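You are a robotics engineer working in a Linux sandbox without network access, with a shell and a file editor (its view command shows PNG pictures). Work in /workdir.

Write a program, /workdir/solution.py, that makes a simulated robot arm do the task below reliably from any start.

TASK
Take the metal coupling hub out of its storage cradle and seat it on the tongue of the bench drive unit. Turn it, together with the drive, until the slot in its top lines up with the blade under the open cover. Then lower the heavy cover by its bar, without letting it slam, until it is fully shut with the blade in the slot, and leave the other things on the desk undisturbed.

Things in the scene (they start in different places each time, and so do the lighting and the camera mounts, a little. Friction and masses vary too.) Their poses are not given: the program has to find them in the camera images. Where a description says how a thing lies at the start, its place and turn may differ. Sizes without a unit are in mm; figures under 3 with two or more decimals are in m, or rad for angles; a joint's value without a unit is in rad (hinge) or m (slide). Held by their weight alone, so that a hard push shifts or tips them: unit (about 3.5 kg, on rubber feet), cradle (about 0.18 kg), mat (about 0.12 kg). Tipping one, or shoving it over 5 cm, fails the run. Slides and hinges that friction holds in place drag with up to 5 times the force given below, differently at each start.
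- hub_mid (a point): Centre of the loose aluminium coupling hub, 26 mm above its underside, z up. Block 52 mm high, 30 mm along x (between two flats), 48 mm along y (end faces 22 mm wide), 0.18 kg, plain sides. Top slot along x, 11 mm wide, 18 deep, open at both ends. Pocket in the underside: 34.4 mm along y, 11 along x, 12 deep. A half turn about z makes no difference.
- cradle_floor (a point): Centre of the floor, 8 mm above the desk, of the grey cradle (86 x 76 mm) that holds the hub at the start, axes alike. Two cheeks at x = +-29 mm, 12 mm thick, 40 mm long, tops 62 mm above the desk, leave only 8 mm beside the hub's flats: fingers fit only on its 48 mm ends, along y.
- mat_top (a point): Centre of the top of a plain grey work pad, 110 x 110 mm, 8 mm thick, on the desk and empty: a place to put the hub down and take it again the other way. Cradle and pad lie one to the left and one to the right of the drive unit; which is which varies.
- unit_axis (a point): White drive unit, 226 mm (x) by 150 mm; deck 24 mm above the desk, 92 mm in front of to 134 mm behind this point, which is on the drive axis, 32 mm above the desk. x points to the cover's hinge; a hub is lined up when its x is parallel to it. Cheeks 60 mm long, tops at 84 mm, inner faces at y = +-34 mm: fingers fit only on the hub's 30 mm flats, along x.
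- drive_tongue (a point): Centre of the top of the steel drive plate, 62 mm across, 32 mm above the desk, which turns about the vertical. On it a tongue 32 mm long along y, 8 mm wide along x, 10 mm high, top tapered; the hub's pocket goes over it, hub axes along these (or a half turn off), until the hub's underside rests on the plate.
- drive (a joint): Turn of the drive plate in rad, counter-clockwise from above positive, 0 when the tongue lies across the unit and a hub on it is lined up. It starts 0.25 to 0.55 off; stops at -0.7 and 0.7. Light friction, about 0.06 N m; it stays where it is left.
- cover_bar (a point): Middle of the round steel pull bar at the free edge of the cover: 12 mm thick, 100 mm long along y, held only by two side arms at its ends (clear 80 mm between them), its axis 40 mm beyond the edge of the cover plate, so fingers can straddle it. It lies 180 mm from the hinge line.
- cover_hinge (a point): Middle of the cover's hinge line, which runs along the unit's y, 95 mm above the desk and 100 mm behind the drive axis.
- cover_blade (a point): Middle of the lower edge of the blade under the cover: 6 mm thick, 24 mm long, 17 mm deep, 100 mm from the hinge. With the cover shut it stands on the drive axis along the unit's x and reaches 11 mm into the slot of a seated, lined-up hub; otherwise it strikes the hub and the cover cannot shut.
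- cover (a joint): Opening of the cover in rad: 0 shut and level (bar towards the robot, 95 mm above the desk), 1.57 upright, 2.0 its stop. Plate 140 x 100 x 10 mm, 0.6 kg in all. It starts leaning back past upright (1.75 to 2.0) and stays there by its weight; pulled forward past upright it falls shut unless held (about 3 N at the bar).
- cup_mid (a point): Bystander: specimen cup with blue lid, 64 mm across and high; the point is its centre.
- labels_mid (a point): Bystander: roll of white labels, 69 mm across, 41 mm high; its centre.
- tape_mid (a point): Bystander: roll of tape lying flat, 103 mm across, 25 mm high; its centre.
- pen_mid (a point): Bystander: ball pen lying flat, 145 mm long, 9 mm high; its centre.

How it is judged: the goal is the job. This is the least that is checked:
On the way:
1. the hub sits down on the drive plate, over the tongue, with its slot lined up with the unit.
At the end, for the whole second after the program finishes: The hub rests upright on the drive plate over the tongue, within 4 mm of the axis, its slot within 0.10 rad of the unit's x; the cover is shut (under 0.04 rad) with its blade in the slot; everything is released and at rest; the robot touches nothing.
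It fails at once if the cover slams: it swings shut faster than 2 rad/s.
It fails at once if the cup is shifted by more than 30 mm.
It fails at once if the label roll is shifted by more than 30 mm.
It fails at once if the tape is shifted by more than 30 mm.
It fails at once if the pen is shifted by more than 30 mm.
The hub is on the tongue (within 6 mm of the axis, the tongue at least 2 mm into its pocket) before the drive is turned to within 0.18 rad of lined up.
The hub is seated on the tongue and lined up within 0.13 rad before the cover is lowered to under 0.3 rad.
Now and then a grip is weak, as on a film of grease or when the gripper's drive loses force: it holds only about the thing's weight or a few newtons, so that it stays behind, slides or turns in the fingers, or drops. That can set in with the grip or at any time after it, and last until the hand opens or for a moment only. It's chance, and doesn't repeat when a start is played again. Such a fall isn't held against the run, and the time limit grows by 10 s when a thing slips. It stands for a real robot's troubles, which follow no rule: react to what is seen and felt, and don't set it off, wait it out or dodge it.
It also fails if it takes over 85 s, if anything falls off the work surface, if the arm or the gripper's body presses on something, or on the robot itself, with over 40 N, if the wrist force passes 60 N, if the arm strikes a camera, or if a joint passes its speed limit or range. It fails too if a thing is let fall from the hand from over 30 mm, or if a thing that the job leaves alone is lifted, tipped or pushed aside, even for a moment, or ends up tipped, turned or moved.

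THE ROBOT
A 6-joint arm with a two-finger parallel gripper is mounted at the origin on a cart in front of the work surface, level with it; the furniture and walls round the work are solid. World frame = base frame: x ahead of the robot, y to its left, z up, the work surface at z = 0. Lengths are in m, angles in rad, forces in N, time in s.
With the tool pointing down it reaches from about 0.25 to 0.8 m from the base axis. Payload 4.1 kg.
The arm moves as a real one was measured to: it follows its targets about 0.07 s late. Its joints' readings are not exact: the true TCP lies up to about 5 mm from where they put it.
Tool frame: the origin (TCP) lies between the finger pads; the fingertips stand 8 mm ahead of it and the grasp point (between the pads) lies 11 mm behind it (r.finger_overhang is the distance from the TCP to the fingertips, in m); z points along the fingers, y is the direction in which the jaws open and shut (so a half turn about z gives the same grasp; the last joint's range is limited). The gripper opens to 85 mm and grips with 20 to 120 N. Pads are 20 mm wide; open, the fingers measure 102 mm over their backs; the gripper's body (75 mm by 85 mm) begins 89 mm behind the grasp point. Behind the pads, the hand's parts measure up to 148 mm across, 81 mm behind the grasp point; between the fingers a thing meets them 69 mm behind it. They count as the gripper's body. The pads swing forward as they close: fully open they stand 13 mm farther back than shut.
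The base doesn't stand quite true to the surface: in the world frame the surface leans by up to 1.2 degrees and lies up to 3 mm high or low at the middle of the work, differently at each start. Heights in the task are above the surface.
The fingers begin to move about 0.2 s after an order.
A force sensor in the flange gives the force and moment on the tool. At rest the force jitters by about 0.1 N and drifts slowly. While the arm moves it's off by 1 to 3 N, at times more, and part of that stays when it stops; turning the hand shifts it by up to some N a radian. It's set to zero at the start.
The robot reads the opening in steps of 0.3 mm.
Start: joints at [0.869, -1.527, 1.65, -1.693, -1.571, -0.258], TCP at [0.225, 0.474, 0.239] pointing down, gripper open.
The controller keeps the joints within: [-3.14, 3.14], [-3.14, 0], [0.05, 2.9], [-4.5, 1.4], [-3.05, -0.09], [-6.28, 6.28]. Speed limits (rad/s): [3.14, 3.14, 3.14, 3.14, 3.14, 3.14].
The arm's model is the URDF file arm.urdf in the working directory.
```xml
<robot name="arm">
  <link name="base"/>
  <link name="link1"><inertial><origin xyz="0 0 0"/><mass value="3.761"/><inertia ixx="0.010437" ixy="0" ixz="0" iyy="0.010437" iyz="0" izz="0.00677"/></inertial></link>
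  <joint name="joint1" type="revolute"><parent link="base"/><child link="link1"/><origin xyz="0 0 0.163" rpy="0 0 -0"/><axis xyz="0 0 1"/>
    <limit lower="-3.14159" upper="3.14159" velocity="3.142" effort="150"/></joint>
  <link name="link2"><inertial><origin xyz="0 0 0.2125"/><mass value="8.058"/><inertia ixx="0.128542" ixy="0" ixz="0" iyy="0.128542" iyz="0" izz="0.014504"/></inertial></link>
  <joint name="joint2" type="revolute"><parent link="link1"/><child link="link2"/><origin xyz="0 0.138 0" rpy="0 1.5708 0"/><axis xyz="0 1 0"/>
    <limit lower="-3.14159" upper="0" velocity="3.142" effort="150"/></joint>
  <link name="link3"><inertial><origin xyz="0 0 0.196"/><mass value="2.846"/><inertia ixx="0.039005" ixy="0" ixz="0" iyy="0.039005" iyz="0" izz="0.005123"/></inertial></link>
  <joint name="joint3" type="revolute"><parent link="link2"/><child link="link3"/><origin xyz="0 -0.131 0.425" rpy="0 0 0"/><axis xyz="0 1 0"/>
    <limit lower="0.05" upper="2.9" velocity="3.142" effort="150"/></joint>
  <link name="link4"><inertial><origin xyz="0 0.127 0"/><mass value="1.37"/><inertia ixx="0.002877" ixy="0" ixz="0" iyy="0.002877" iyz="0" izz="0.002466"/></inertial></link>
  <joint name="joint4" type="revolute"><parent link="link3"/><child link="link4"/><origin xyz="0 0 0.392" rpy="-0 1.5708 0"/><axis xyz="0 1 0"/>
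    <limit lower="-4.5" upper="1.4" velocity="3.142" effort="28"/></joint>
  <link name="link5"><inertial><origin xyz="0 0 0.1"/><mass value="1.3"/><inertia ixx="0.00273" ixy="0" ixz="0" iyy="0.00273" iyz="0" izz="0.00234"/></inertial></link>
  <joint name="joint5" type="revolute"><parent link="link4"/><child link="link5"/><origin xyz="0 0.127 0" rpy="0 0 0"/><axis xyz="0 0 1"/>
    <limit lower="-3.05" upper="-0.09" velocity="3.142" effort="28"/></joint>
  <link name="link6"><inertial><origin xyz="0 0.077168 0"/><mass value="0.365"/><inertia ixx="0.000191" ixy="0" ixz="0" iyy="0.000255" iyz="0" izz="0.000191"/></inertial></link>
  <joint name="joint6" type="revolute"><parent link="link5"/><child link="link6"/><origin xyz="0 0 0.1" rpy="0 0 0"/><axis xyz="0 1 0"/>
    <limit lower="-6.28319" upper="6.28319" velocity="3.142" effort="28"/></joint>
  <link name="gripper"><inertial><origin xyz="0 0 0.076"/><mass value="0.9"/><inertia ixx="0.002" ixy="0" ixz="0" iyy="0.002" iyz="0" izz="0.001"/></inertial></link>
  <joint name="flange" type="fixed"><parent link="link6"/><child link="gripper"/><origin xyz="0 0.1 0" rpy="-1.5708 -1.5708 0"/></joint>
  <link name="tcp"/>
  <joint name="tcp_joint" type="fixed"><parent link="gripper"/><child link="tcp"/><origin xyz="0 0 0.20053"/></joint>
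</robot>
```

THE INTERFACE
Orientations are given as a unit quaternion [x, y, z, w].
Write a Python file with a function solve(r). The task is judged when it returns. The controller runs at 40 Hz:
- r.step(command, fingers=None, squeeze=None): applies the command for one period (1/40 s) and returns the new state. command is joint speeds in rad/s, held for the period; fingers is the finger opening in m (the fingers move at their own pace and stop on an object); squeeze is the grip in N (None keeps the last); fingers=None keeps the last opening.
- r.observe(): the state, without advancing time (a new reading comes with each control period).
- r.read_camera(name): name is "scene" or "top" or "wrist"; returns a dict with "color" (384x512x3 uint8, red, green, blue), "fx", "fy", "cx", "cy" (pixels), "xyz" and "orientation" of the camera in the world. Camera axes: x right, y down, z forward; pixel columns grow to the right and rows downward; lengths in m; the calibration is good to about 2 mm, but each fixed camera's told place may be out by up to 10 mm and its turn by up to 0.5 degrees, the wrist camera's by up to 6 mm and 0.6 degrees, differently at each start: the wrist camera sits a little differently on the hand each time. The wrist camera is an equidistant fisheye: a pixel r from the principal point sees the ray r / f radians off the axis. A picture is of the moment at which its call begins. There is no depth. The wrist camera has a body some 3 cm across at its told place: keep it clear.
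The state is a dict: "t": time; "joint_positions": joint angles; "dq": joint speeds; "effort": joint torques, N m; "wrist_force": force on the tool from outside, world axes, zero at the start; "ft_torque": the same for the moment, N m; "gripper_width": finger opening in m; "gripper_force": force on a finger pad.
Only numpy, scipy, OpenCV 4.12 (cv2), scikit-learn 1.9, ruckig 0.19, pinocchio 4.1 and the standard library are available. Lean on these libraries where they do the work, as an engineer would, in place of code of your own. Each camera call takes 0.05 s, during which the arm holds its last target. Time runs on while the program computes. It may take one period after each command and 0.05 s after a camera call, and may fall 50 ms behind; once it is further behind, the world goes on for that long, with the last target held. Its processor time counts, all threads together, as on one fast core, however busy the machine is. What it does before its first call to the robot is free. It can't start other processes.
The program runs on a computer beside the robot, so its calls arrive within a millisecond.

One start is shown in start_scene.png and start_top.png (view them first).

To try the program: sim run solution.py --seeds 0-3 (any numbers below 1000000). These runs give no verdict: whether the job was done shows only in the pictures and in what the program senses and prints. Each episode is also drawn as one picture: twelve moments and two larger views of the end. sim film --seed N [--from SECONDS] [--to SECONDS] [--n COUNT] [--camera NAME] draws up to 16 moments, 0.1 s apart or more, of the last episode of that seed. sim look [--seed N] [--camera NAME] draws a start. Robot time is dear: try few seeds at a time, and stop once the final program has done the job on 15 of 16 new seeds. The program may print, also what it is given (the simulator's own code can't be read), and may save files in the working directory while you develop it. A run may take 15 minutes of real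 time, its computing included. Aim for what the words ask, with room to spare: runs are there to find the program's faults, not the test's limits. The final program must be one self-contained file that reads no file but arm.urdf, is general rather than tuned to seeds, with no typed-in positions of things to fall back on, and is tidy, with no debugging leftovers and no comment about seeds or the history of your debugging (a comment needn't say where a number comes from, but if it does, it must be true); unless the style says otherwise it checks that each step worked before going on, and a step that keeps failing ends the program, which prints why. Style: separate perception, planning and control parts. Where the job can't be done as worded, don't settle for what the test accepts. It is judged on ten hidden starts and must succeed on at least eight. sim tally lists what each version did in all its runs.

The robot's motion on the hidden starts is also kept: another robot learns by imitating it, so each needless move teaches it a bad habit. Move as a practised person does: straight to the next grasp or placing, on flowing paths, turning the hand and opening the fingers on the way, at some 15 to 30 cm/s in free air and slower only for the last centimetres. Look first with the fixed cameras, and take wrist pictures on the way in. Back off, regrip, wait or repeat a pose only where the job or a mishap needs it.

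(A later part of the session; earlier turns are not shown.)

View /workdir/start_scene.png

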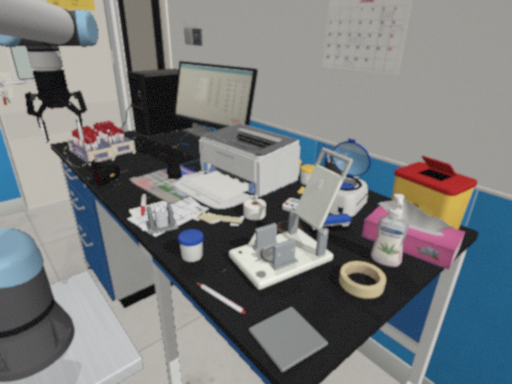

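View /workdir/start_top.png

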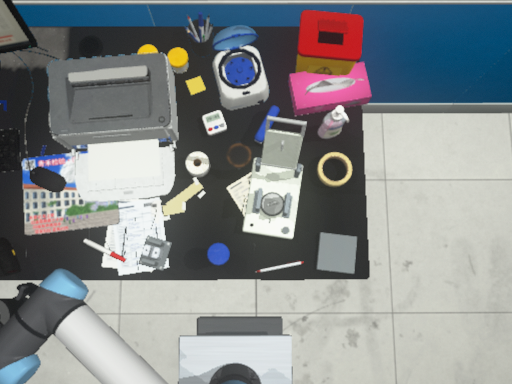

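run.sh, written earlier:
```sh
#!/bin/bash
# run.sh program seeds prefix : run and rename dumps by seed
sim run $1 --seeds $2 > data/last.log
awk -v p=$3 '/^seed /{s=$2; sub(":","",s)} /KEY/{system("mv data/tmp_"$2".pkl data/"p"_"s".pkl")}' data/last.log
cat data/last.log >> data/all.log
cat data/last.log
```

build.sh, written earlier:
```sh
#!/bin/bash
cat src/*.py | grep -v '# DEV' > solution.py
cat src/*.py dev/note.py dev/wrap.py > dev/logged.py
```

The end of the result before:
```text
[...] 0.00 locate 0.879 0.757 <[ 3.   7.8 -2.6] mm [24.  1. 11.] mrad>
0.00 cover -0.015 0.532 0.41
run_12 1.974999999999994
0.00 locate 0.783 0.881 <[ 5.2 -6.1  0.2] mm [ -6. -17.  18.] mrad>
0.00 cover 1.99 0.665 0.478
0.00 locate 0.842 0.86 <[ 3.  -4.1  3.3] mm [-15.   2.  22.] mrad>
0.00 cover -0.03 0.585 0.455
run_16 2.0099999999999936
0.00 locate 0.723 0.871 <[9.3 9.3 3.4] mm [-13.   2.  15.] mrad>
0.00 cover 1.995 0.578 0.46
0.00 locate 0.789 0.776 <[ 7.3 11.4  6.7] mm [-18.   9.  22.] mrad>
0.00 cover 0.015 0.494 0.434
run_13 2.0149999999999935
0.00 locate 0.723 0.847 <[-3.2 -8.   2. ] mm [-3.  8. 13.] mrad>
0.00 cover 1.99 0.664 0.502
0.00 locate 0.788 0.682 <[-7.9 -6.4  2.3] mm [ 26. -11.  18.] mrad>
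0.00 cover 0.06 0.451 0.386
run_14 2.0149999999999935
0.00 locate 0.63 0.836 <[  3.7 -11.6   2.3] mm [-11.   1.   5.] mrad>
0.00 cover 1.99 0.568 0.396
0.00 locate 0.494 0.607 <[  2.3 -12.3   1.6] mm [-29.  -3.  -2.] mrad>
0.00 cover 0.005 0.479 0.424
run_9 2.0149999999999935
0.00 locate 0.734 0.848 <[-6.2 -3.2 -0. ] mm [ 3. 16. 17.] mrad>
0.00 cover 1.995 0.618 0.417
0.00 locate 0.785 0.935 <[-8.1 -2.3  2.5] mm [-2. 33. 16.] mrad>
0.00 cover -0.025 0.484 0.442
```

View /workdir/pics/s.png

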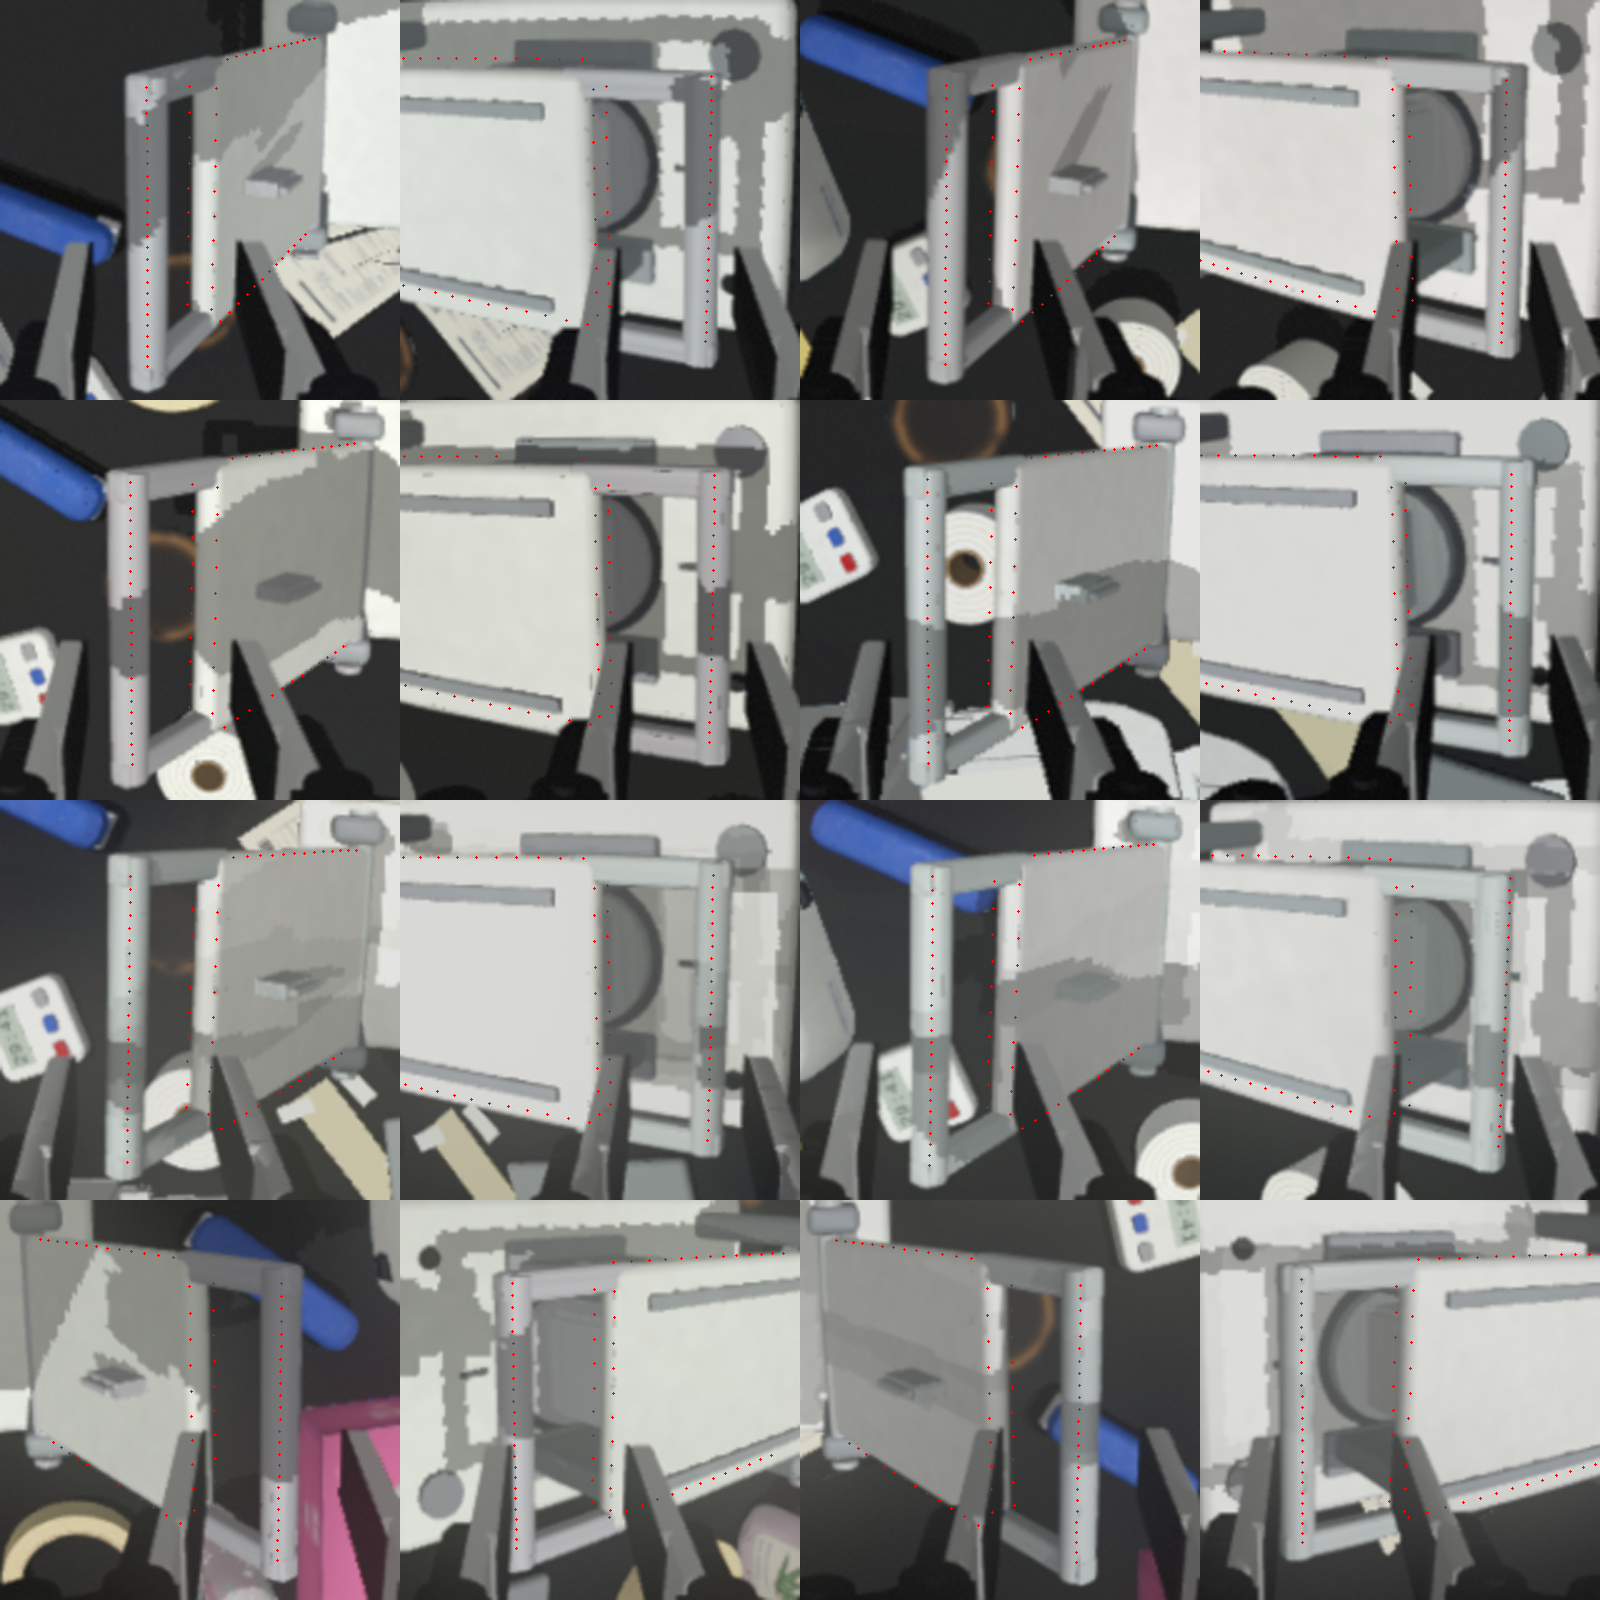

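```bash
cd /workdir; cat > dev/ed.py <<'E'
class Ed:
    def __init__(s,p): s.p='/workdir/src/'+p
    def __enter__(s): s.t=open(s.p).read();return s
    def __exit__(s,e,*a):
        if e is None: open(s.p,'w').write(s.t)
    def sub(s,a,b):
        assert a in s.t,a
        s.t=s.t.replace(a,b)
    def between(s,a,b,new):
        i=s.t.index(a);s.t=s.t[:i]+new+s.t[s.t.index(b,i):]
E
PYTHONPATH=dev python3 - <<'E'
from ed import Ed
with Ed('1_perception.py') as e:
    e.sub('''    scores = (strength / (strength + 0.08)).reshape(len(openings), -1).mean(1)
''','''    strength = (strength / (strength + 0.08)).reshape(len(openings), -1)
    plate, *sides = (part.mean(1) for part in np.hsplit(strength, [-2 * len(bar), -len(bar)]))
    scores = (plate + np.minimum(*sides)) / 2
''')
    e.sub("guesses, 0.12, 1.5 * MM))[:8]","guesses, (0.14, 0.22), 2 * MM))[:10]")
    e.sub('''        return Match(match.pose, match.score * agreement(views, FALLEN_HUB, match.pose))
''','''        points = placed(FALLEN_HUB.edges, match.pose)[:, :3]
        if any(shape.distance(pose, points) < -4 * MM for shape, pose in views[0].screens):
            return Match(match.pose, 0.0)
        return Match(match.pose, match.score * agreement(views, FALLEN_HUB, match.pose))
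''')
with Ed('2_planning.py') as e:
    e.sub("    options = []\n",'''    middle = hub.act(HUB_MIDDLE)
    near = [(shape, pose) for shape, pose in obstacles if shape.distance(pose, middle[None]) < 0.1]
    options = []
''')
    e.sub("np.cross(ahead, jaws)], hub.act(HUB_MIDDLE))","np.cross(ahead, jaws)], middle)")
    e.sub("min(shape.distance(pose, hand) for shape, pose in obstacles)","min((shape.distance(pose, hand) for shape, pose in near), default=1.0)")
E
cat > dev/t5.py <<'E'
exec(open('src/0_head.py').read()+open('src/1_perception.py').read()+open('src/2_planning.py').read()+open('dev/note.py').read())
import sys,pickle,time
K=Kinematics();_n=note;ims=[]
for s in range(20):
    d=pickle.load(open(f'data/start_{s}.pkl','rb'));note=lambda*a:0
    tv=View(d['top'],told_pose(d['top']));u,c,m=find_layout(tv);out=[];note=lambda*a:out.extend(a[1:4] if a[0]=='cover' else a[2:3])
    find_cover_angle(tv,u,1.7,2.05);v=View(d['scene'],told_pose(d['scene']));U=locate(v,UNIT,u,.04,0).pose
    try: find_cover_angle(v,U,-.05,2.05)
    except Mishap: pass
    _n(s,*out);im=d['top']['color'][...,::-1].copy()
    for sh,p in find_bystanders(d['top'],at_height(u,0)):
        for q in tv.project(placed(sh.edges,p)[:48:3,:3]): cv2.circle(im,tuple(q.round().astype(int).tolist()),1,(0,0,255),-1)
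    ims.append(im[90:290,100:380])
cv2.imwrite('pics/s.png',np.vstack([np.hstack(ims[i:i+5]) for i in range(0,20,5)]))
for s,ts in(('drop_5',(12.9,22.7)),('drop_2',(8.16,26.83)),('drop_3',(9.64,17.33))):
    P=pickle.load(open(f'data/{s}.pkl','rb'))['pics'];note=lambda*a:0
    u,c,m=find_layout(View(P[0][1],told_pose(P[0][1])));M=calibrate_mount(P[1][1],K.forward(P[1][2]['joint_positions']).inverse()*told_pose(P[1][1]))
    for t in ts:
        i=np.argmin([abs(p[2]['t']-t) for p in P]);V=[];note=lambda*a:0
        for n,sh,st in P[i-1:i+1]:
            T=K.forward(st['joint_positions']);V.append(View(sh,T*M,True,[(hand_shape(st['gripper_width']),T)]))
        U=locate(V[0],UNIT,u,.03,.05).pose
        for v in V:v.screens+=[(UNIT,U),(CRADLE,c)]
        note=_n;t0=time.process_time();find_fallen_hub(V,(V[0].eye+V[1].eye)/2*[1,1,0]);print(time.process_time()-t0)
E
OMP_NUM_THREADS=1 python3 dev/t5.py
```

View /workdir/pics/s.png

```text
0.00 0.0 1.83 0.866 0.766 0.672 0.805 0.459 0.458
0.00 1.0 1.815 0.84 0.744 0.738 1.64 0.664 0.637
0.00 2.0 1.845 0.845 0.753 0.639 0.715 0.615 0.563
0.00 3.0 1.98 0.843 0.749 0.687 0.375 0.611 0.495
0.00 4.0 1.805 0.859 0.774 0.96 1.845 0.692 0.669
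0.00 5.0 1.9 0.86 0.766 0.953 1.93 0.773 0.761
0.00 6.0 2.025 0.851 0.654 0.961 0.815 0.526 0.524
0.00 7.0 1.885 0.773 0.63 0.808 1.93 0.676 0.657
0.00 8.0 1.905 0.877 0.785 0.932 0.34 0.555 0.548
0.00 9.0 2.015 0.874 0.714 0.947 0.315 0.616 0.555
0.00 10.0 2.02 0.852 0.698 0.865 0.7 0.522 0.461
0.00 11.0 1.93 0.836 0.725 0.65 1.935 0.564 0.562
0.00 12.0 1.97 0.795 0.757 0.866 1.885 0.562 0.56
0.00 13.0 2.015 0.852 0.666 0.929 0.705 0.639 0.638
0.00 14.0 1.995 0.843 0.741 0.718 1.63 0.54 0.507
0.00 15.0 1.88 0.85 0.755 0.943 1.905 0.753 0.744
0.00 16.0 2.01 0.847 0.724 0.951 0.355 0.626 0.622
0.00 17.0 1.755 0.789 0.668 0.937 0.835 0.586 0.561
0.00 18.0 1.865 0.87 0.783 0.772 1.87 0.692 0.651
0.00 19.0 1.98 0.854 0.695 0.842 0.775 0.596 0.541
0.00 fallen [0.45  0.36  0.353 0.342 0.336 0.326 0.31  0.284 0.277 0.263 0.258 0.255 0.246 0.236 0.224 0.222 0.176 0.15  0.    0.   ] <[ 505.6 -274.8   76. ] mm [ 230. 2610. 1482.] mrad> [-0.039  0.86  -0.508]
2.785003004
0.00 fallen [0.494 0.465 0.383 0.355 0.241 0.23  0.229 0.    0.    0.    0.    0.    0.    0.    0.    0.    0.    0.    0.    0.   ] <[ 516.9 -220.    45.8] mm [1196. -201.  -80.] mrad> [0.113 0.93  0.35 ]
2.9549527569999974
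0.00 fallen [0.903 0.896 0.894 0.883 0.666 0.653 0.639 0.609 0.564 0.525 0.518 0.413 0.372 0.307 0.306 0.305 0.238 0.    0.    0.   ] <[ 615.5 -167.2   52.3] mm [-2481. -1907.   -40.] mrad> [ 0.028  0.006 -1.   ]
3.576063486999999
0.00 fallen [0.716 0.715 0.715 0.708 0.705 0.704 0.696 0.587 0.583 0.445 0.433 0.406 0.403 0.359 0.337 0.325 0.315 0.313 0.193 0.174] <[452.9 184.4  26.4] mm [ 980. 1291. -922.] mrad> [-0.998  0.062  0.025]
4.085635355999997
0.00 fallen [0.65  0.589 0.579 0.564 0.474 0.462 0.451 0.439 0.439 0.422 0.418 0.407 0.381 0.368 0.363 0.358 0.347 0.345 0.263 0.   ] <[445.  102.7  23.6] mm [1508.  528.  597.] mrad> [0.045 0.999 0.005]
3.89596753
0.00 fallen [0.686 0.645 0.639 0.574 0.563 0.558 0.524 0.523 0.516 0.496 0.49  0.473 0.469 0.44  0.412 0.397 0.366 0.32  0.242 0.241] <[447.3 103.3  24.7] mm [1491.  562.  569.] mrad> [0.002 1.    0.006]
3.757819462999997
```

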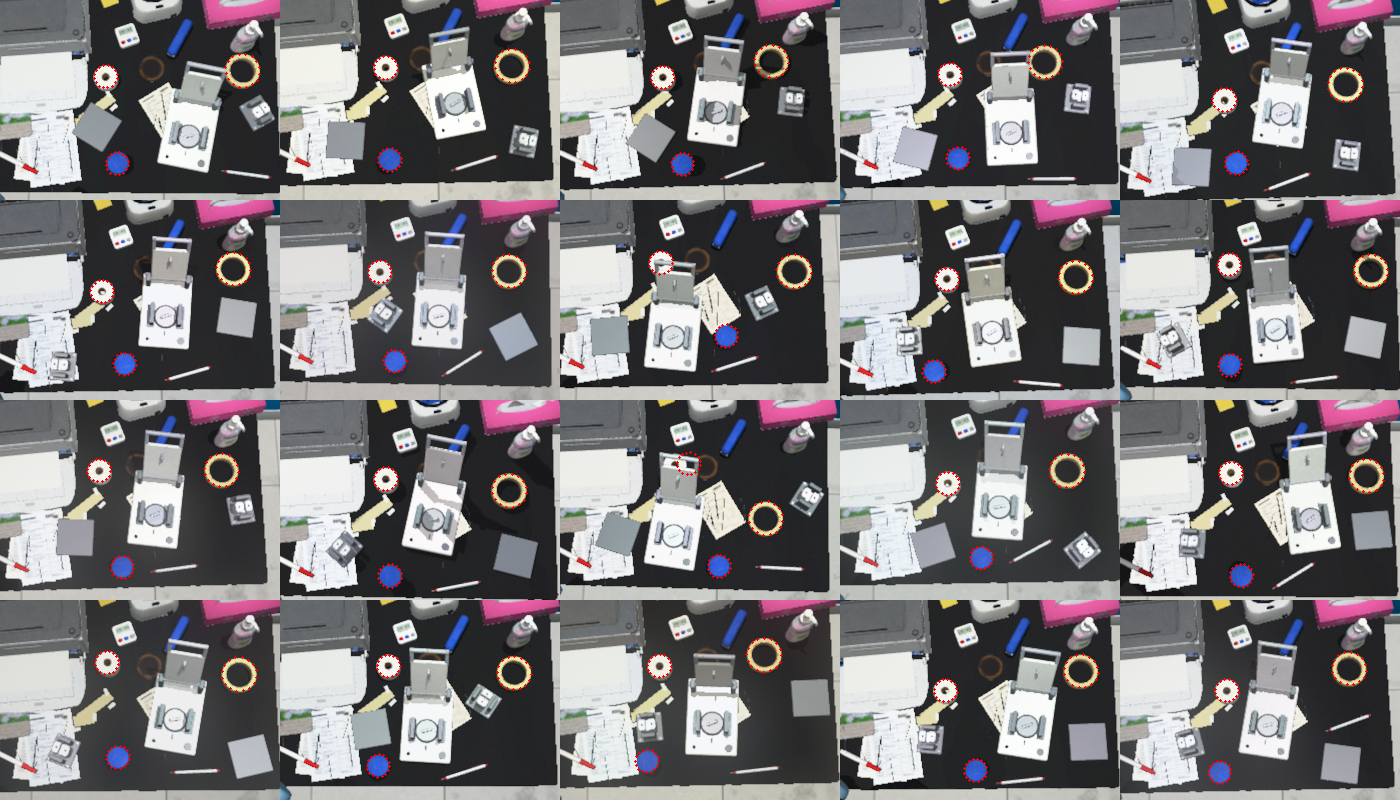

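```bash
cd /workdir; PYTHONPATH=dev python3 - <<'E'
from ed import Ed
with Ed('1_perception.py') as e:
    e.sub("(0.14, 0.22), 2 * MM))[:10]","0.11, 1.5 * MM))[:8]")
    e.sub('''unit, low, high):
    """The opening between low and high at which''','''unit, *ranges):
    """The opening within the (low, high) ranges at which''')
    e.sub("bar and plate best match the picture.","bar and plate match best.")
    e.sub("np.arange(low, high, 0.005)","np.concatenate([np.arange(low, high, 0.005) for low, high in ranges])")
    e.sub("scores.max() < 0.3","scores.max() < 0.25")
with Ed('2_planning.py') as e:
    e.sub("folded[2] < 2.6: ","folded[2] < 2.68:")
    e.sub("def is_upright",'''def cradle_grasp(hub, unit, mount):
    """The grasp on the hub's ends with the camera ahead, unless that is close to the cover."""
    grasp = hub_grasp(hub, ENDS, yaw_of(unit))
    x, y, _ = unit.actInv((grasp * mount).translation)
    return grasp * turn("z", np.pi) if x > 70 * MM and abs(y) < 90 * MM else grasp


def is_upright''')
with Ed('3_control.py') as e:
    e.between("    def grip(","    def release(",'''    def grip(self, width, squeeze):
        """Shut the fingers on something of the given width, giving way to its push."""
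        self.fingers, self.squeeze = 0.0, squeeze
        openings = []
        for period in range(60):
            self.tick()
            if period < FINGER_DELAY:
                self.unloaded = self.force
            self.give_way(self.felt)
            openings.append(self.opening)
            if period > FINGER_DELAY + 4 and np.ptp(openings[-3:]) < 0.4 * MM:
                break
        note("grip", self.opening * 1e3, self.state["gripper_force"], self.felt)  # DEV
        if not -7 * MM < self.opening - width < 3 * MM:     # the pads yield a little
            raise Mishap(f"the fingers stopped at {self.opening / MM:.0f} mm, not {width / MM:.0f}")
        self.held_width = width

''')
    e.sub("self.held_width - 5 * MM","self.held_width - 9 * MM")
    e.sub("    def step(self, pace",'''    @property
    def limp(self):
        return self.state["gripper_force"] < 0.4 * self.squeeze

    def step(self, pace''')
    e.sub('''            onward = sense''','''            if self.limp and sense < 0 and opening > 1.65:      # it still stays open by itself
                self.stop_here()
                self.held_width = None
                raise Mishap("the grip is too weak to carry the cover")
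            onward = sense''')
with Ed('4_job.py') as e:
    e.sub("self.unit, 1.7, 2.05)","self.unit, (1.7, 2.05))")
    e.sub("self.cover_opening - 0.2, 2.05)","(self.cover_opening - 0.15, 2.05))")
    e.sub("grasp = hub_grasp(self.hub, ENDS, yaw_of(self.unit))","grasp = cradle_grasp(self.hub, self.unit, self.mount)")
    e.between("        view, _ = self.look_with_hub() if","        self.hub, self.held = arm.pose",'''        view, hand = self.look()
        hub = find_held_hub(view, hand * self.held, hand) if upright else Match(hand * self.held, 0)
        mat = locate(view, MAT, self.mat, 20 * MM, 0.05, [(HUB, hub.pose)])
        if hub.score > SEEN:
            self.held = hand.inverse() * hub.pose
        if mat.score > SEEN:
            self.mat = mat.pose
        gap = 5 * MM if min(hub.score, mat.score) > SEEN else 30 * MM      # felt out slowly
        put = mat_placing(arm.goal, self.held, self.mat, self.unit)
        arm.move(shift(z=gap) * put, NEAR_SPEED, 2 * MM)
        if not arm.touch_down(gap + 9 * MM, 3.5) and upright:
            # In a weak grip the hub slides up between the pads before any force is felt.
            _, hub = self.look_with_hub()
            if self.mat.actInv(hub.translation)[2] > 4 * MM:
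                raise Mishap("the hub did not meet the mat")
''')
    e.between("        if self.measure_cover(0.4)","        print(\"Done","")
    e.between("    def measure_cover","    # ---- steps after","")
    e.sub("        self.cover_opening = self.measure_cover(2.05)\n","        view, _ = self.look()\n        self.cover_opening = find_cover_angle(view, self.unit, (-0.05, 0.15), (1.3, 2.05))\n")
    e.sub('''        self.hub = find_fallen_hub(views, spot).sure("hub", 0.3)
''','''        hub = find_fallen_hub(views, spot)
        if hub.score < 0.5:
            further = [spot + (0, y, 0) for y in (0.18, -0.18)]
            self.hub = best([hub] + [find_fallen_hub(views, place) for place in further]).pose
            raise Mishap("the hub is not plainly seen from here")
        self.hub = hub.pose
''')
with Ed('1_perception.py') as e:
    e.sub("least=0.6","least=SEEN");e.sub("def told_pose","SEEN = 0.6                          # score from which a fit is believed\n\n\ndef told_pose")
E
cat > dev/sum.sh <<'E'
#!/bin/bash
dev/run.sh dev/logged.py $1 run | grep -v -e ' arc ' -e KEY -e printed -e STEP -e ' grip ' -e drawn -e ' lined' -e 'on mat' | sed 's/(forces smoothed.*limit)//' | awk '/ locate /{printf "  L%s",$4;next} / held /{printf "  H%s",$3;next} {print}'
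E
chmod +x dev/sum.sh; dev/build.sh; dev/sum.sh 100-105
```

```text
seed 100: ran (22.05 s, 0.4 s of it while the program computed)
  peaks : {'wrist_N': 15.11, 'joint_speed': 0.57}
    0.00 layout 0.929 [0.619 0.264] [0.406 0.921]
    0.00 cover 2.015 0.835 0.644
  L0.805  L0.941  H0.944  L1.0  L0.906  H0.964  L0.946    10.20 drive 0.4 8.311 3.082 1.0
  H0.86    12.15 seat [ 0.189  0.003 16.233] 1.0 <[0.2 0.1 1.7] mm [ 10.  -2. 397.] mrad>
  H0.975  L0.95    13.78 RELEASED <[0.1 0.5 1. ] mm [ 3. -3.  2.] mrad> 0.002
    15.45 cover 2.01 0.665 0.412
    19.77 SHUT -0.008 0.65
seed 101: ran (24.82 s, 0.44 s of it while the program computed)
  peaks : {'wrist_N': 22.38, 'joint_speed': 0.57}
    0.00 layout 0.927 [0.276 0.585] [0.83  0.454]
    0.00 cover 1.96 0.805 0.757
  L0.88  L0.88  H0.879  L1.0  L0.901  H0.944  L0.964    12.94 drive 0.36 16.306 2.995 1.0
  H0.911    14.92 seat [ 0.59   1.05  14.172] 1.0 <[-0.2 -0.  -0.9] mm [ 11.   3. 361.] mrad>
  H0.828  L0.898    16.49 RELEASED <[-0.3  0.3  1.7] mm [13.  8. -3.] mrad> -0.003
    18.17 cover 2.015 0.592 0.441
    22.54 SHUT -0.008 0.5
seed 102: ran (23.45 s, 0.35 s of it while the program computed)
  peaks : {'wrist_N': 18.84, 'joint_speed': 0.57}
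    0.00 layout 0.962 [0.215 0.665] [0.887 0.489]
    0.00 cover 1.895 0.797 0.713
  L0.874  L1.0  H0.923  L1.0  L0.897  H0.881  L1.0    12.03 drive 0.29 12.475 2.004 0.995
  H0.893    14.00 seat [ 0.572  0.587 14.842] 1.0 <[ 0.4 -0.2  0.1] mm [  1.   1. 291.] mrad>
  H0.91  L0.91    15.50 RELEASED <[-0.  -0.7  1.2] mm [ 2. 12. -0.] mrad> -0.0
    17.18 cover 1.91 0.573 0.45
    21.18 SHUT 0.005 0.45
seed 103: ran (22.77 s, 0.42 s of it while the program computed)
  peaks : {'wrist_N': 20.85, 'joint_speed': 0.57}
    0.00 layout 0.918 [0.636 0.271] [0.465 0.879]
    0.00 cover 1.97 0.866 0.827
  L0.824  L0.88  H0.939  L1.0  L0.896  H0.847  L0.912    11.15 drive 0.27 19.313 2.389 0.987
  H0.907    13.03 seat [-0.115  0.156 15.846] 1.0 <[-0.2  0.4  2.8] mm [  5.   3. 272.] mrad>
  H0.924  L0.92    14.50 RELEASED <[-0.3 -0.4  1.2] mm [-9.  6. -2.] mrad> -0.002
    16.18 cover 2.015 0.609 0.34
    20.50 SHUT -0.006 0.65
seed 104: ran (21.96 s, 0.28 s of it while the program computed)
  peaks : {'wrist_N': 19.6, 'joint_speed': 0.57}
    0.00 layout 0.934 [0.621 0.297] [0.403 0.93 ]
    0.00 cover 2.01 0.855 0.682
  L0.84  L0.84  H0.889  L1.0  L0.896  H0.905  L0.918    10.23 drive 0.33 10.441 1.523 0.998
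  H0.881    12.18 seat [ 0.222 -0.258 15.638] 1.0 <[ 0.2 -0.3  0.7] mm [ -0.   7. 332.] mrad>
  H0.923  L0.909    13.73 RELEASED <[-0.2  0.7  1.5] mm [-4.  6.  3.] mrad> 0.003
    15.41 cover 2.015 0.561 0.397
    19.68 SHUT -0.005 0.65
seed 105: ran (23.07 s, 0.39 s of it while the program computed)
  peaks : {'wrist_N': 19.59, 'joint_speed': 0.57}
    0.00 layout 0.973 [0.27  0.619] [0.769 0.584]
    0.00 cover 2.01 0.866 0.758
  L0.946  L0.953  H0.922  L1.0  L0.91  H0.92  L0.973    11.27 drive 0.4 10.919 3.02 0.977
  H0.92    13.22 seat [ 0.681 -0.003 15.535] 1.0 <[ 0.3 -0.1  1. ] mm [ -2.  -3. 404.] mrad>
  H0.912  L0.913    14.84 RELEASED <[ 0.  -0.3  1.8] mm [-1.  2.  0.] mrad> 0.0
    16.52 cover 2.01 0.592 0.507
    20.79 SHUT -0.005 0.65
6 run
```

```bash
cd /workdir; grep -e '^seed.*ran' -e ' arc ' data/last.log | head -30; grep drawn data/last.log; cat > dev/plot.py <<'E'
import sys;sys.path.insert(0,'dev')
from cal import *
ims=[]
for s in sys.argv[1:]:
    L=pickle.load(open(f'data/{s}.pkl','rb'));S=[x[1] for x in L['trace']];t=np.array([x['t'] for x in S]);T=[fk(x['joint_positions']) for x in S];P=np.array([x.translation for x in T])
    v=np.r_[0,np.linalg.norm(np.diff(P,axis=0),axis=1)/np.diff(t)];w=np.r_[0,[np.linalg.norm(pin.log3(a.rotation.T@b.rotation)) for a,b in zip(T,T[1:])]/np.diff(t)]
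    im=np.full((400,1800,3),255,'u1');k=1380/t[-1]
    for y in(.1,.2,.3):cv2.line(im,(0,int(380-y*1e3)),(1400,int(380-y*1e3)),(220,)*3)
    for i in range(int(t[-1])+1):cv2.putText(im,str(i),(int(i*k),396),0,.4,0)
    for p in L['pics']:cv2.line(im,(int(p[2]['t']*k),0),(int(p[2]['t']*k),380),(0,200,255))
    for y,c in((v,(0,0,0)),(w/10,(255,0,0)),(np.array([x['gripper_width'] for x in S]),(0,160,0)),(np.array([np.linalg.norm(x['wrist_force']) for x in S])/100,(0,0,255))):
        cv2.polylines(im,[np.c_[t*k,380-y*1e3].astype('i4')],0,c,1,16)
    cv2.polylines(im,[np.c_[1620-P[:,1]*420,390-P[:,2]*420].astype('i4')],0,0,1,16);cv2.polylines(im,[np.c_[1620-P[:,1]*420,330-P[:,0]*420].astype('i4')],0,(200,0,0),1,16);ims.append(im)
cv2.imwrite('pics/s.png',np.vstack(ims))
E
python3 dev/plot.py run_100 run_101 run_102
```

View /workdir/pics/s.png

```text
seed 100: ran (22.05 s, 0.4 s of it while the program computed)
    16.80 arc 1.888 [ 1.348 -0.188  3.983] [-0.074  0.021  0.045] 9.541 30.36
    17.20 arc 1.54 [-6.259  1.373  2.384] [-0.069  0.021  0.171] 9.541 30.302
    17.60 arc 1.185 [-4.464  2.81   2.346] [-0.14   0.058  0.618] 9.541 30.507
    18.00 arc 0.829 [-4.193  3.305  1.675] [-0.204  0.345  0.806] 9.541 31.108
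    18.40 arc 0.473 [-0.958  1.78   0.596] [-0.219  0.608  0.86 ] 9.541 31.25
    18.80 arc 0.132 [-2.774  2.151  0.375] [-0.272  0.793  0.885] 9.541 31.805
    19.20 arc 0.029 [-1.486  2.44   0.363] [-0.291  0.87   0.888] 9.541 31.883
    19.60 arc 0.002 [-1.891  1.882  0.973] [-0.283  0.916  0.887] 9.541 31.98
seed 101: ran (24.82 s, 0.44 s of it while the program computed)
    19.19 arc 2.015 [ 0.232  0.381 -4.675] [-0.046  0.001  0.028] 9.541 31.069
    19.59 arc 1.874 [ 0.189 -0.157  4.035] [-0.046  0.001  0.028] 9.541 30.526
    19.99 arc 1.523 [-8.004  2.237  4.315] [-0.046  0.004  0.21 ] 9.541 30.398
    20.39 arc 1.167 [-4.867  3.594  2.548] [-0.172  0.318  0.71 ] 9.541 30.525
    20.79 arc 0.812 [-3.066  3.144  1.669] [-0.281  0.763  0.841] 9.541 31.1
    21.19 arc 0.456 [-1.866  3.39   1.787] [-0.374  1.007  0.893] 9.541 31.33
    21.59 arc 0.12 [-1.713  2.87   0.501] [-0.423  1.414  0.893] 9.541 31.966
    21.99 arc 0.027 [-1.6    1.603  1.716] [-0.427  1.461  0.892] 9.541 32.172
    22.39 arc 0.0 [-1.633  1.884  1.541] [-0.427  1.47   0.892] 9.541 32.271
seed 102: ran (23.45 s, 0.35 s of it while the program computed)
    18.40 arc 1.862 [-0.121 -0.132  2.461] [0. 0. 0.] 9.541 31.132
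    18.80 arc 1.551 [-5.525  2.186  3.099] [ 0.001 -0.     0.056] 9.541 31.101
    19.20 arc 1.196 [-3.798  3.302  3.554] [-0.082  0.298  0.596] 9.541 30.96
    19.60 arc 0.84 [-3.097  4.674  3.07 ] [-0.159  0.825  0.788] 9.541 31.091
    20.00 arc 0.485 [-2.42   3.951  1.708] [-0.173  1.411  0.832] 9.541 31.488
    20.40 arc 0.141 [-2.568  3.263  1.455] [-0.155  1.862  0.838] 9.541 31.894
    20.80 arc 0.029 [-0.8    2.313  0.804] [-0.149  2.062  0.839] 9.541 31.774
seed 103: ran (22.77 s, 0.42 s of it while the program computed)
    17.20 arc 2.015 [-0.213  0.156 -3.805] [-0.036 -0.001  0.029] 9.541 31.087
    17.60 arc 1.854 [-1.317 -0.789  4.491] [-0.036 -0.001  0.029] 9.541 30.629
seed 100 drawn, picture: /workdir/pics/film_46_100.png
seed 101 drawn, picture: /workdir/pics/film_46_101.png
seed 102 drawn, picture: /workdir/pics/film_46_102.png
seed 103 drawn, picture: /workdir/pics/film_46_103.png
seed 104 drawn, picture: /workdir/pics/film_46_104.png
seed 105 drawn, picture: /workdir/pics/film_46_105.png
```

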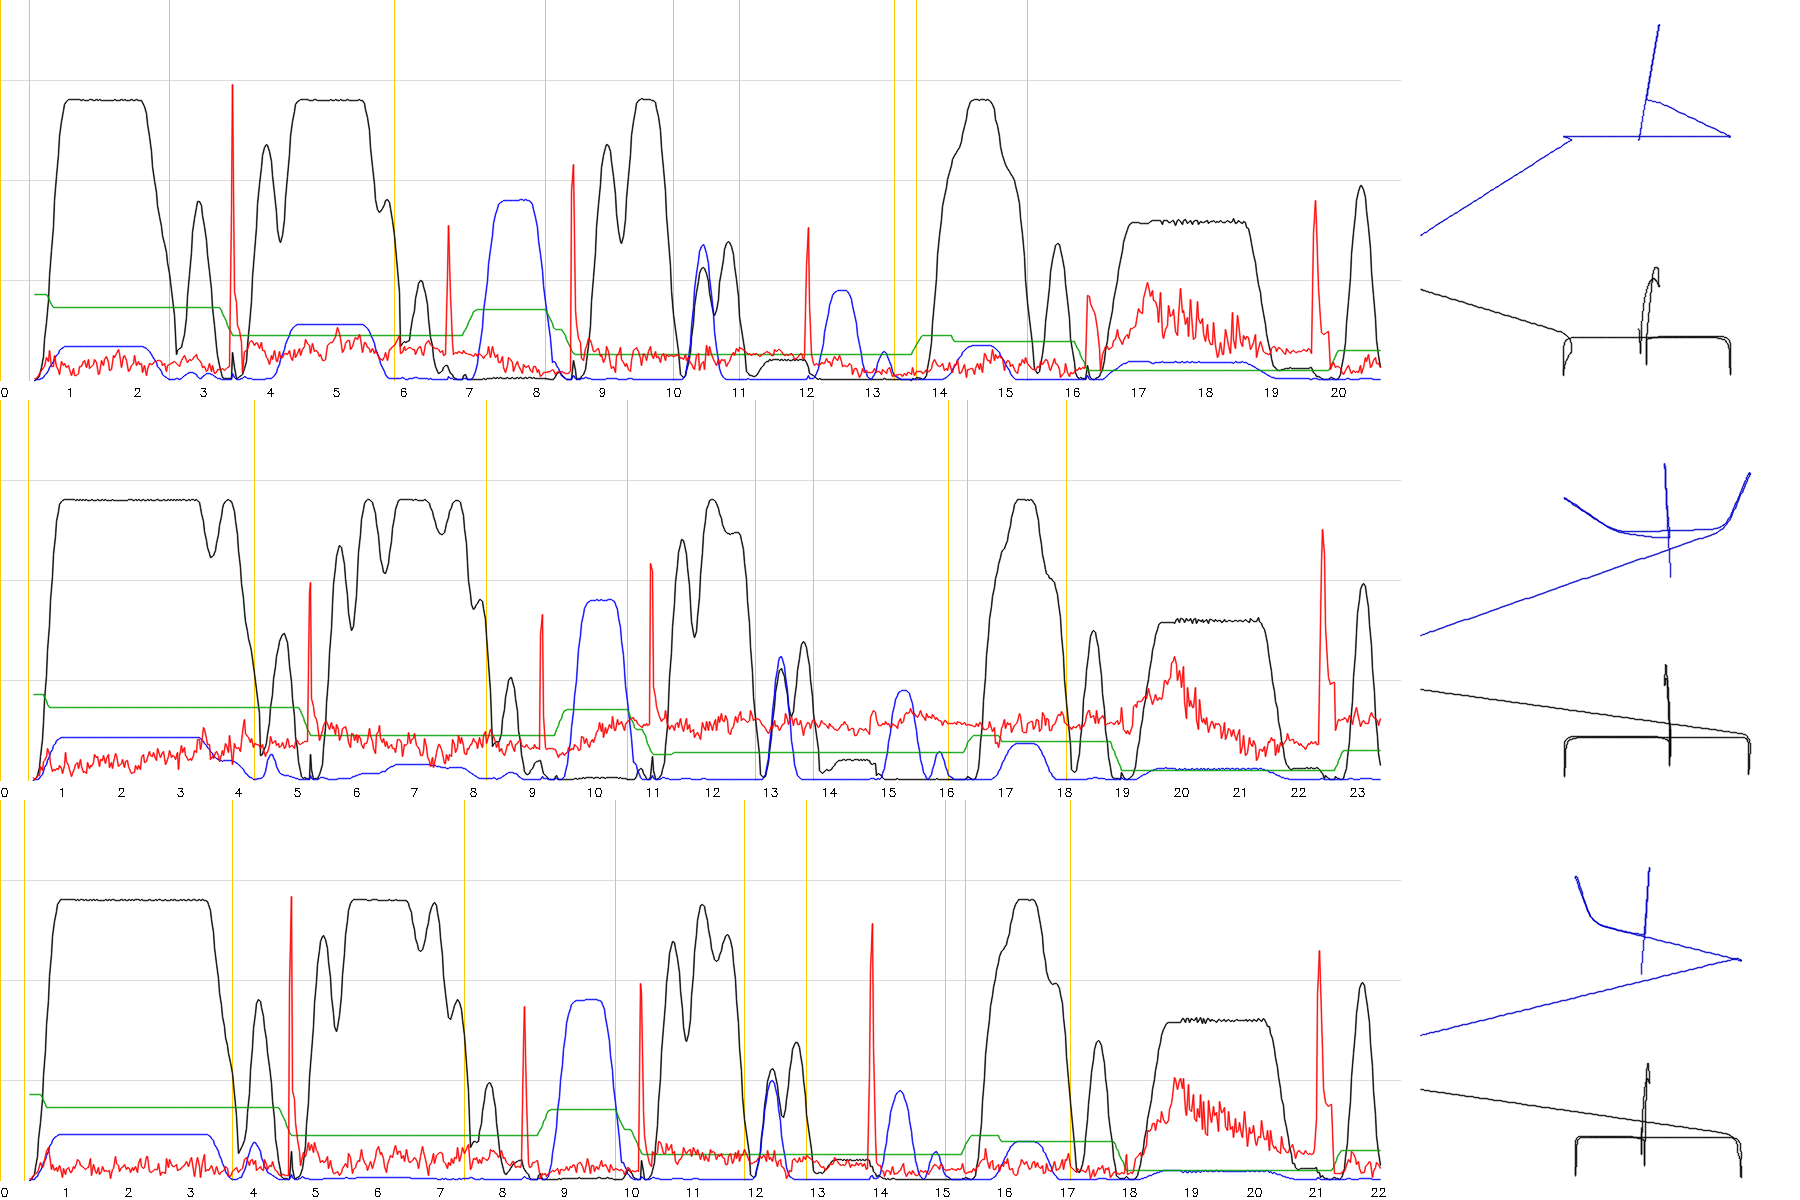

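```bash
cd /workdir; python3 dev/drop.py 5:2:1.0 7:2:1.5 8:1:1.2 10:3:0.1 | grep -v -e STEP -e ' held ' -e 'on mat' -e ' lined' | cut -c1-260
cat dev/logged.py - > dev/forced_block.py <<'E'

# test only: leave the hub 0.3 rad off once, so that the blade strikes it
_line_up=Job.line_up
def _bad(self):
    Job.line_up=_line_up
    self.hub,self.held=self.arm.pose*self.held,None
    self.arm.release(.044);self.arm.move(shift(z=.06)*self.arm.goal,blend=.04)
    return self.take_bar
Job.line_up=_bad
E
dev/run.sh dev/forced_block.py 2 block | grep -v -e locate -e ' held ' | cut -c1-200 | tail -52
```

```text
seed 5: ran (59.38 s, 8.93 s of it while the program computed)
  peaks (forces smoothed over 0.04 s; joint_speed as a share of its limit): {'wrist_N': 19.55, 'joint_speed': 0.75}
    0.00 cover 1.9 0.861 0.764
    2.92 grip 44.744 80.179 [-1.514 -1.084 12.739]
    8.67 grip 25.991 80.078 [-0.511  0.309  7.66 ]
    seat: the hub is not seen where it should be
    put_on_mat: the grip was lost
    12.87 fallen [0.189 0.184 0.177 0.161 0.152 0.148 0.143 0.133 0.12  0.118 0.083 0.    0.    0.    0.    0.    0.    0.    0.    0.   ] <[551.  -55.6  68.1] mm [  850. -1477.  -922.] mrad> [ 0.428  0.902 -0.051]
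    12.87 fallen [0.368 0.351 0.343 0.339 0.332 0.332 0.32  0.319 0.308 0.299 0.293 0.245 0.171 0.145 0.13  0.109 0.105 0.    0.    0.   ] <[502.3 189.   -2.5] mm [ 847. 1313. 1277.] mrad> [-0.206  0.968  0.141]
    12.87 fallen [0.717 0.709 0.643 0.613 0.579 0.574 0.534 0.484 0.479 0.421 0.411 0.395 0.388 0.331 0.266 0.256 0.251 0.247 0.242 0.239] <[ 495.  -276.9   27.6] mm [ 277. 2053. 2083.] mrad> [-0.009  1.     0.015]
    find_hub: the hub is not plainly seen from here
    19.99 fallen [0.527 0.512 0.508 0.442 0.399 0.368 0.364 0.362 0.361 0.352 0.348 0.326 0.314 0.291 0.29  0.29  0.283 0.233 0.209 0.122] <[ 492.9 -276.9   30.1] mm [ 264. 2056. 2068.] mrad> [-0.023  1.     0.009]
    19.99 grasp 0.01 <[ 500.  -251.9   29.7] mm [2494. 1880.   22.] mrad> 0.0
    24.77 grip 25.991 79.363 [-0.513  0.808  8.636]
    34.38 grip 25.991 80.626 [-0.79  -0.145  4.912]
    41.60 fallen [0.896 0.891 0.887 0.887 0.882 0.882 0.856 0.848 0.675 0.672 0.605 0.542 0.508 0.23  0.225 0.221 0.22  0.164 0.159 0.129] <[ 528.3 -289.3    4.5] mm [  14.   -6. -499.] mrad> [0.002 0.015 1.   ]
    41.60 grasp 0.01 <[ 528.1 -289.6   29.8] mm [2700. 1603.    1.] mrad> 0.0
    46.10 grip 26.32 79.759 [-0.592  0.419  7.295]
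    47.65 drive 0.4 11.164 2.654 1.0
    49.62 seat [ 0.165 -0.348 15.004] 1.0 <[ 0.4 -0.4  0.8] mm [  3.   5. 403.] mrad>
    51.25 RELEASED <[-0.4  0.5  2. ] mm [ 1.  5. -5.] mrad> -0.005
    52.92 cover 1.915 0.726 0.575
    53.88 grip 9.541 31.228 [ 0.08  -0.359  0.773]
    57.10 SHUT -0.006 0.6
seed 7: ran (43.6 s, 2.3 s of it while the program computed)
  peaks (forces smoothed over 0.04 s; joint_speed as a share of its limit): {'wrist_N': 39.36, 'joint_speed': 0.7}
    0.00 cover 1.885 0.773 0.634
    4.75 grip 44.744 81.889 [-0.739  0.18   9.944]
    10.32 grip 25.991 79.641 [-0.629 -0.352  8.79 ]
    11.70 drive 0.49 12.792 2.115 1.0
    seat: the hand ran into something
    regrip: the hub is not seen where it should be
    20.82 fallen [0.803 0.791 0.778 0.453 0.417 0.414 0.385 0.375 0.372 0.362 0.352 0.319 0.317 0.308 0.292 0.226 0.215 0.207 0.169 0.164] <[485.1 230.1  14. ] mm [ 45. -45. 600.] mrad> [0.055 0.029 0.998]
    20.82 grasp 0.009 <[484.4 228.7  39.3] mm [-2735.  1443.   -40.] mrad> 0.0
    25.32 grip 26.32 78.868 [-1.459  0.005  9.233]
    seat: the unit is not seen where it should be
    32.73 grip 26.32 78.859 [-0.676 -0.734  9.482]
    seat: the unit is not seen where it should be
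    40.60 grip 26.32 78.885 [-0.974  0.241  8.978]
    seat: the unit is not seen where it should be
    Stopped: seat failed 4 times
seed 8: ran (32.57 s, 0.45 s of it while the program computed)
  peaks (forces smoothed over 0.04 s; joint_speed as a share of its limit): {'wrist_N': 24.99, 'joint_speed': 0.74}
    0.00 cover 1.905 0.877 0.786
    3.15 grip 44.744 81.829 [-0.477 -0.34  10.314]
    8.95 grip 25.991 79.735 [-0.302  0.516  8.105]
    seat: the unit is not seen where it should be
    15.85 grip 25.991 79.92 [-0.241  0.071  8.09 ]
    seat: the unit is not seen where it should be
    22.73 grip 25.991 79.948 [-0.759  0.42   8.437]
    seat: the unit is not seen where it should be
    29.60 grip 25.991 79.948 [-0.395 -0.038  8.16 ]
    seat: the unit is not seen where it should be
    Stopped: seat failed 4 times
seed 10: ran (28.02 s, 0.33 s of it while the program computed)
  peaks (forces smoothed over 0.04 s; joint_speed as a share of its limit): {'wrist_N': 21.15, 'joint_speed': 0.57}
    0.00 cover 2.02 0.851 0.698
    4.95 grip 44.744 82.05 [0.365 0.708 8.447]
    10.60 grip 25.991 79.488 [-0.784 -0.195  8.399]
    12.22 drive 0.47 17.337 3.115 1.0
    14.22 seat [ 1.291 -0.694 16.275] 1.0 <[ 0.7 -0.4  2.1] mm [-13.  -3. 470.] mrad>
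    15.93 RELEASED <[ 0.5 -0.1  1.4] mm [-4.  9.  3.] mrad> 0.003
    17.60 cover 2.02 0.556 0.463
    18.55 grip 9.541 31.26 [-3.463  0.448  2.071]
    lower_cover: the grip is too weak to carry the cover
    20.60 cover 2.03 0.679 0.411
    21.52 cover 2.02 0.567 0.454
    22.48 grip 9.541 31.26 [-3.468  0.595  2.403]
    25.75 SHUT -0.001 0.6
seed 5 drawn, picture: /workdir/pics/film_50_5.png
seed 7 drawn, picture: /workdir/pics/film_50_7.png
seed 8 drawn, picture: /workdir/pics/film_50_8.png
seed 10 drawn, picture: /workdir/pics/film_50_10.png
4 run
seed 2: ran (21.42 s, 0.47 s of it while the program computed)
  peaks (forces smoothed over 0.04 s; joint_speed as a share of its limit): {'wrist_N': 20.73, 'joint_speed': 0.57}
  printed:
    0.00 layout 0.945 [0.296 0.767] [0.703 0.454]
    0.00 cover 1.845 0.844 0.753
    0.00 STEP take_from_cradle
    4.97 grip 44.744 81.781 [-0.612  0.373  8.711]
    4.97 STEP put_on_mat
    8.49 on mat <[0.3 0.3 1.1] mm [ -9.  -6. 414.] mrad>
    8.77 STEP regrip
    10.42 grip 25.991 79.583 [-1.109 -0.03   8.997]
    10.42 STEP seat
    11.89 drive 0.46 13.598 3.007 1.0
    13.84 seat [ 0.089  1.337 14.813] 1.0 <[ 0.5 -0.4  1.2] mm [  4.  -2. 460.] mrad>
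    13.84 STEP _bad
    14.39 STEP take_bar
    15.72 cover 1.845 0.665 0.502
    16.67 grip 9.541 31.125 [-0.136  0.384  0.286]
    16.67 STEP lower_cover
    16.79 arc 1.84 [0.214 0.176 1.31 ] [0. 0. 0.] 9.541 31.004
    17.19 arc 1.62 [-1.269  0.573  3.162] [0. 0. 0.] 9.541 30.896
    17.59 arc 1.264 [-6.292  2.45   4.886] [-0.068  0.061  0.438] 9.541 31.039
    17.99 arc 0.908 [-4.308  1.882  2.644] [-0.163  0.095  0.663] 9.541 31.708
    18.39 arc 0.553 [-2.388  1.239  1.661] [-0.259  0.208  0.779] 9.541 31.92
    18.79 arc 0.199 [-1.03   1.819  1.924] [-0.278  0.281  0.795] 9.541 32.325
    19.14 SHUT 0.04 0.6
    Done: the hub is seated and lined up, and the cover is shut.
    KEY 27094403
seed 2 drawn, picture: /workdir/pics/film_51_2.png
1 run
```

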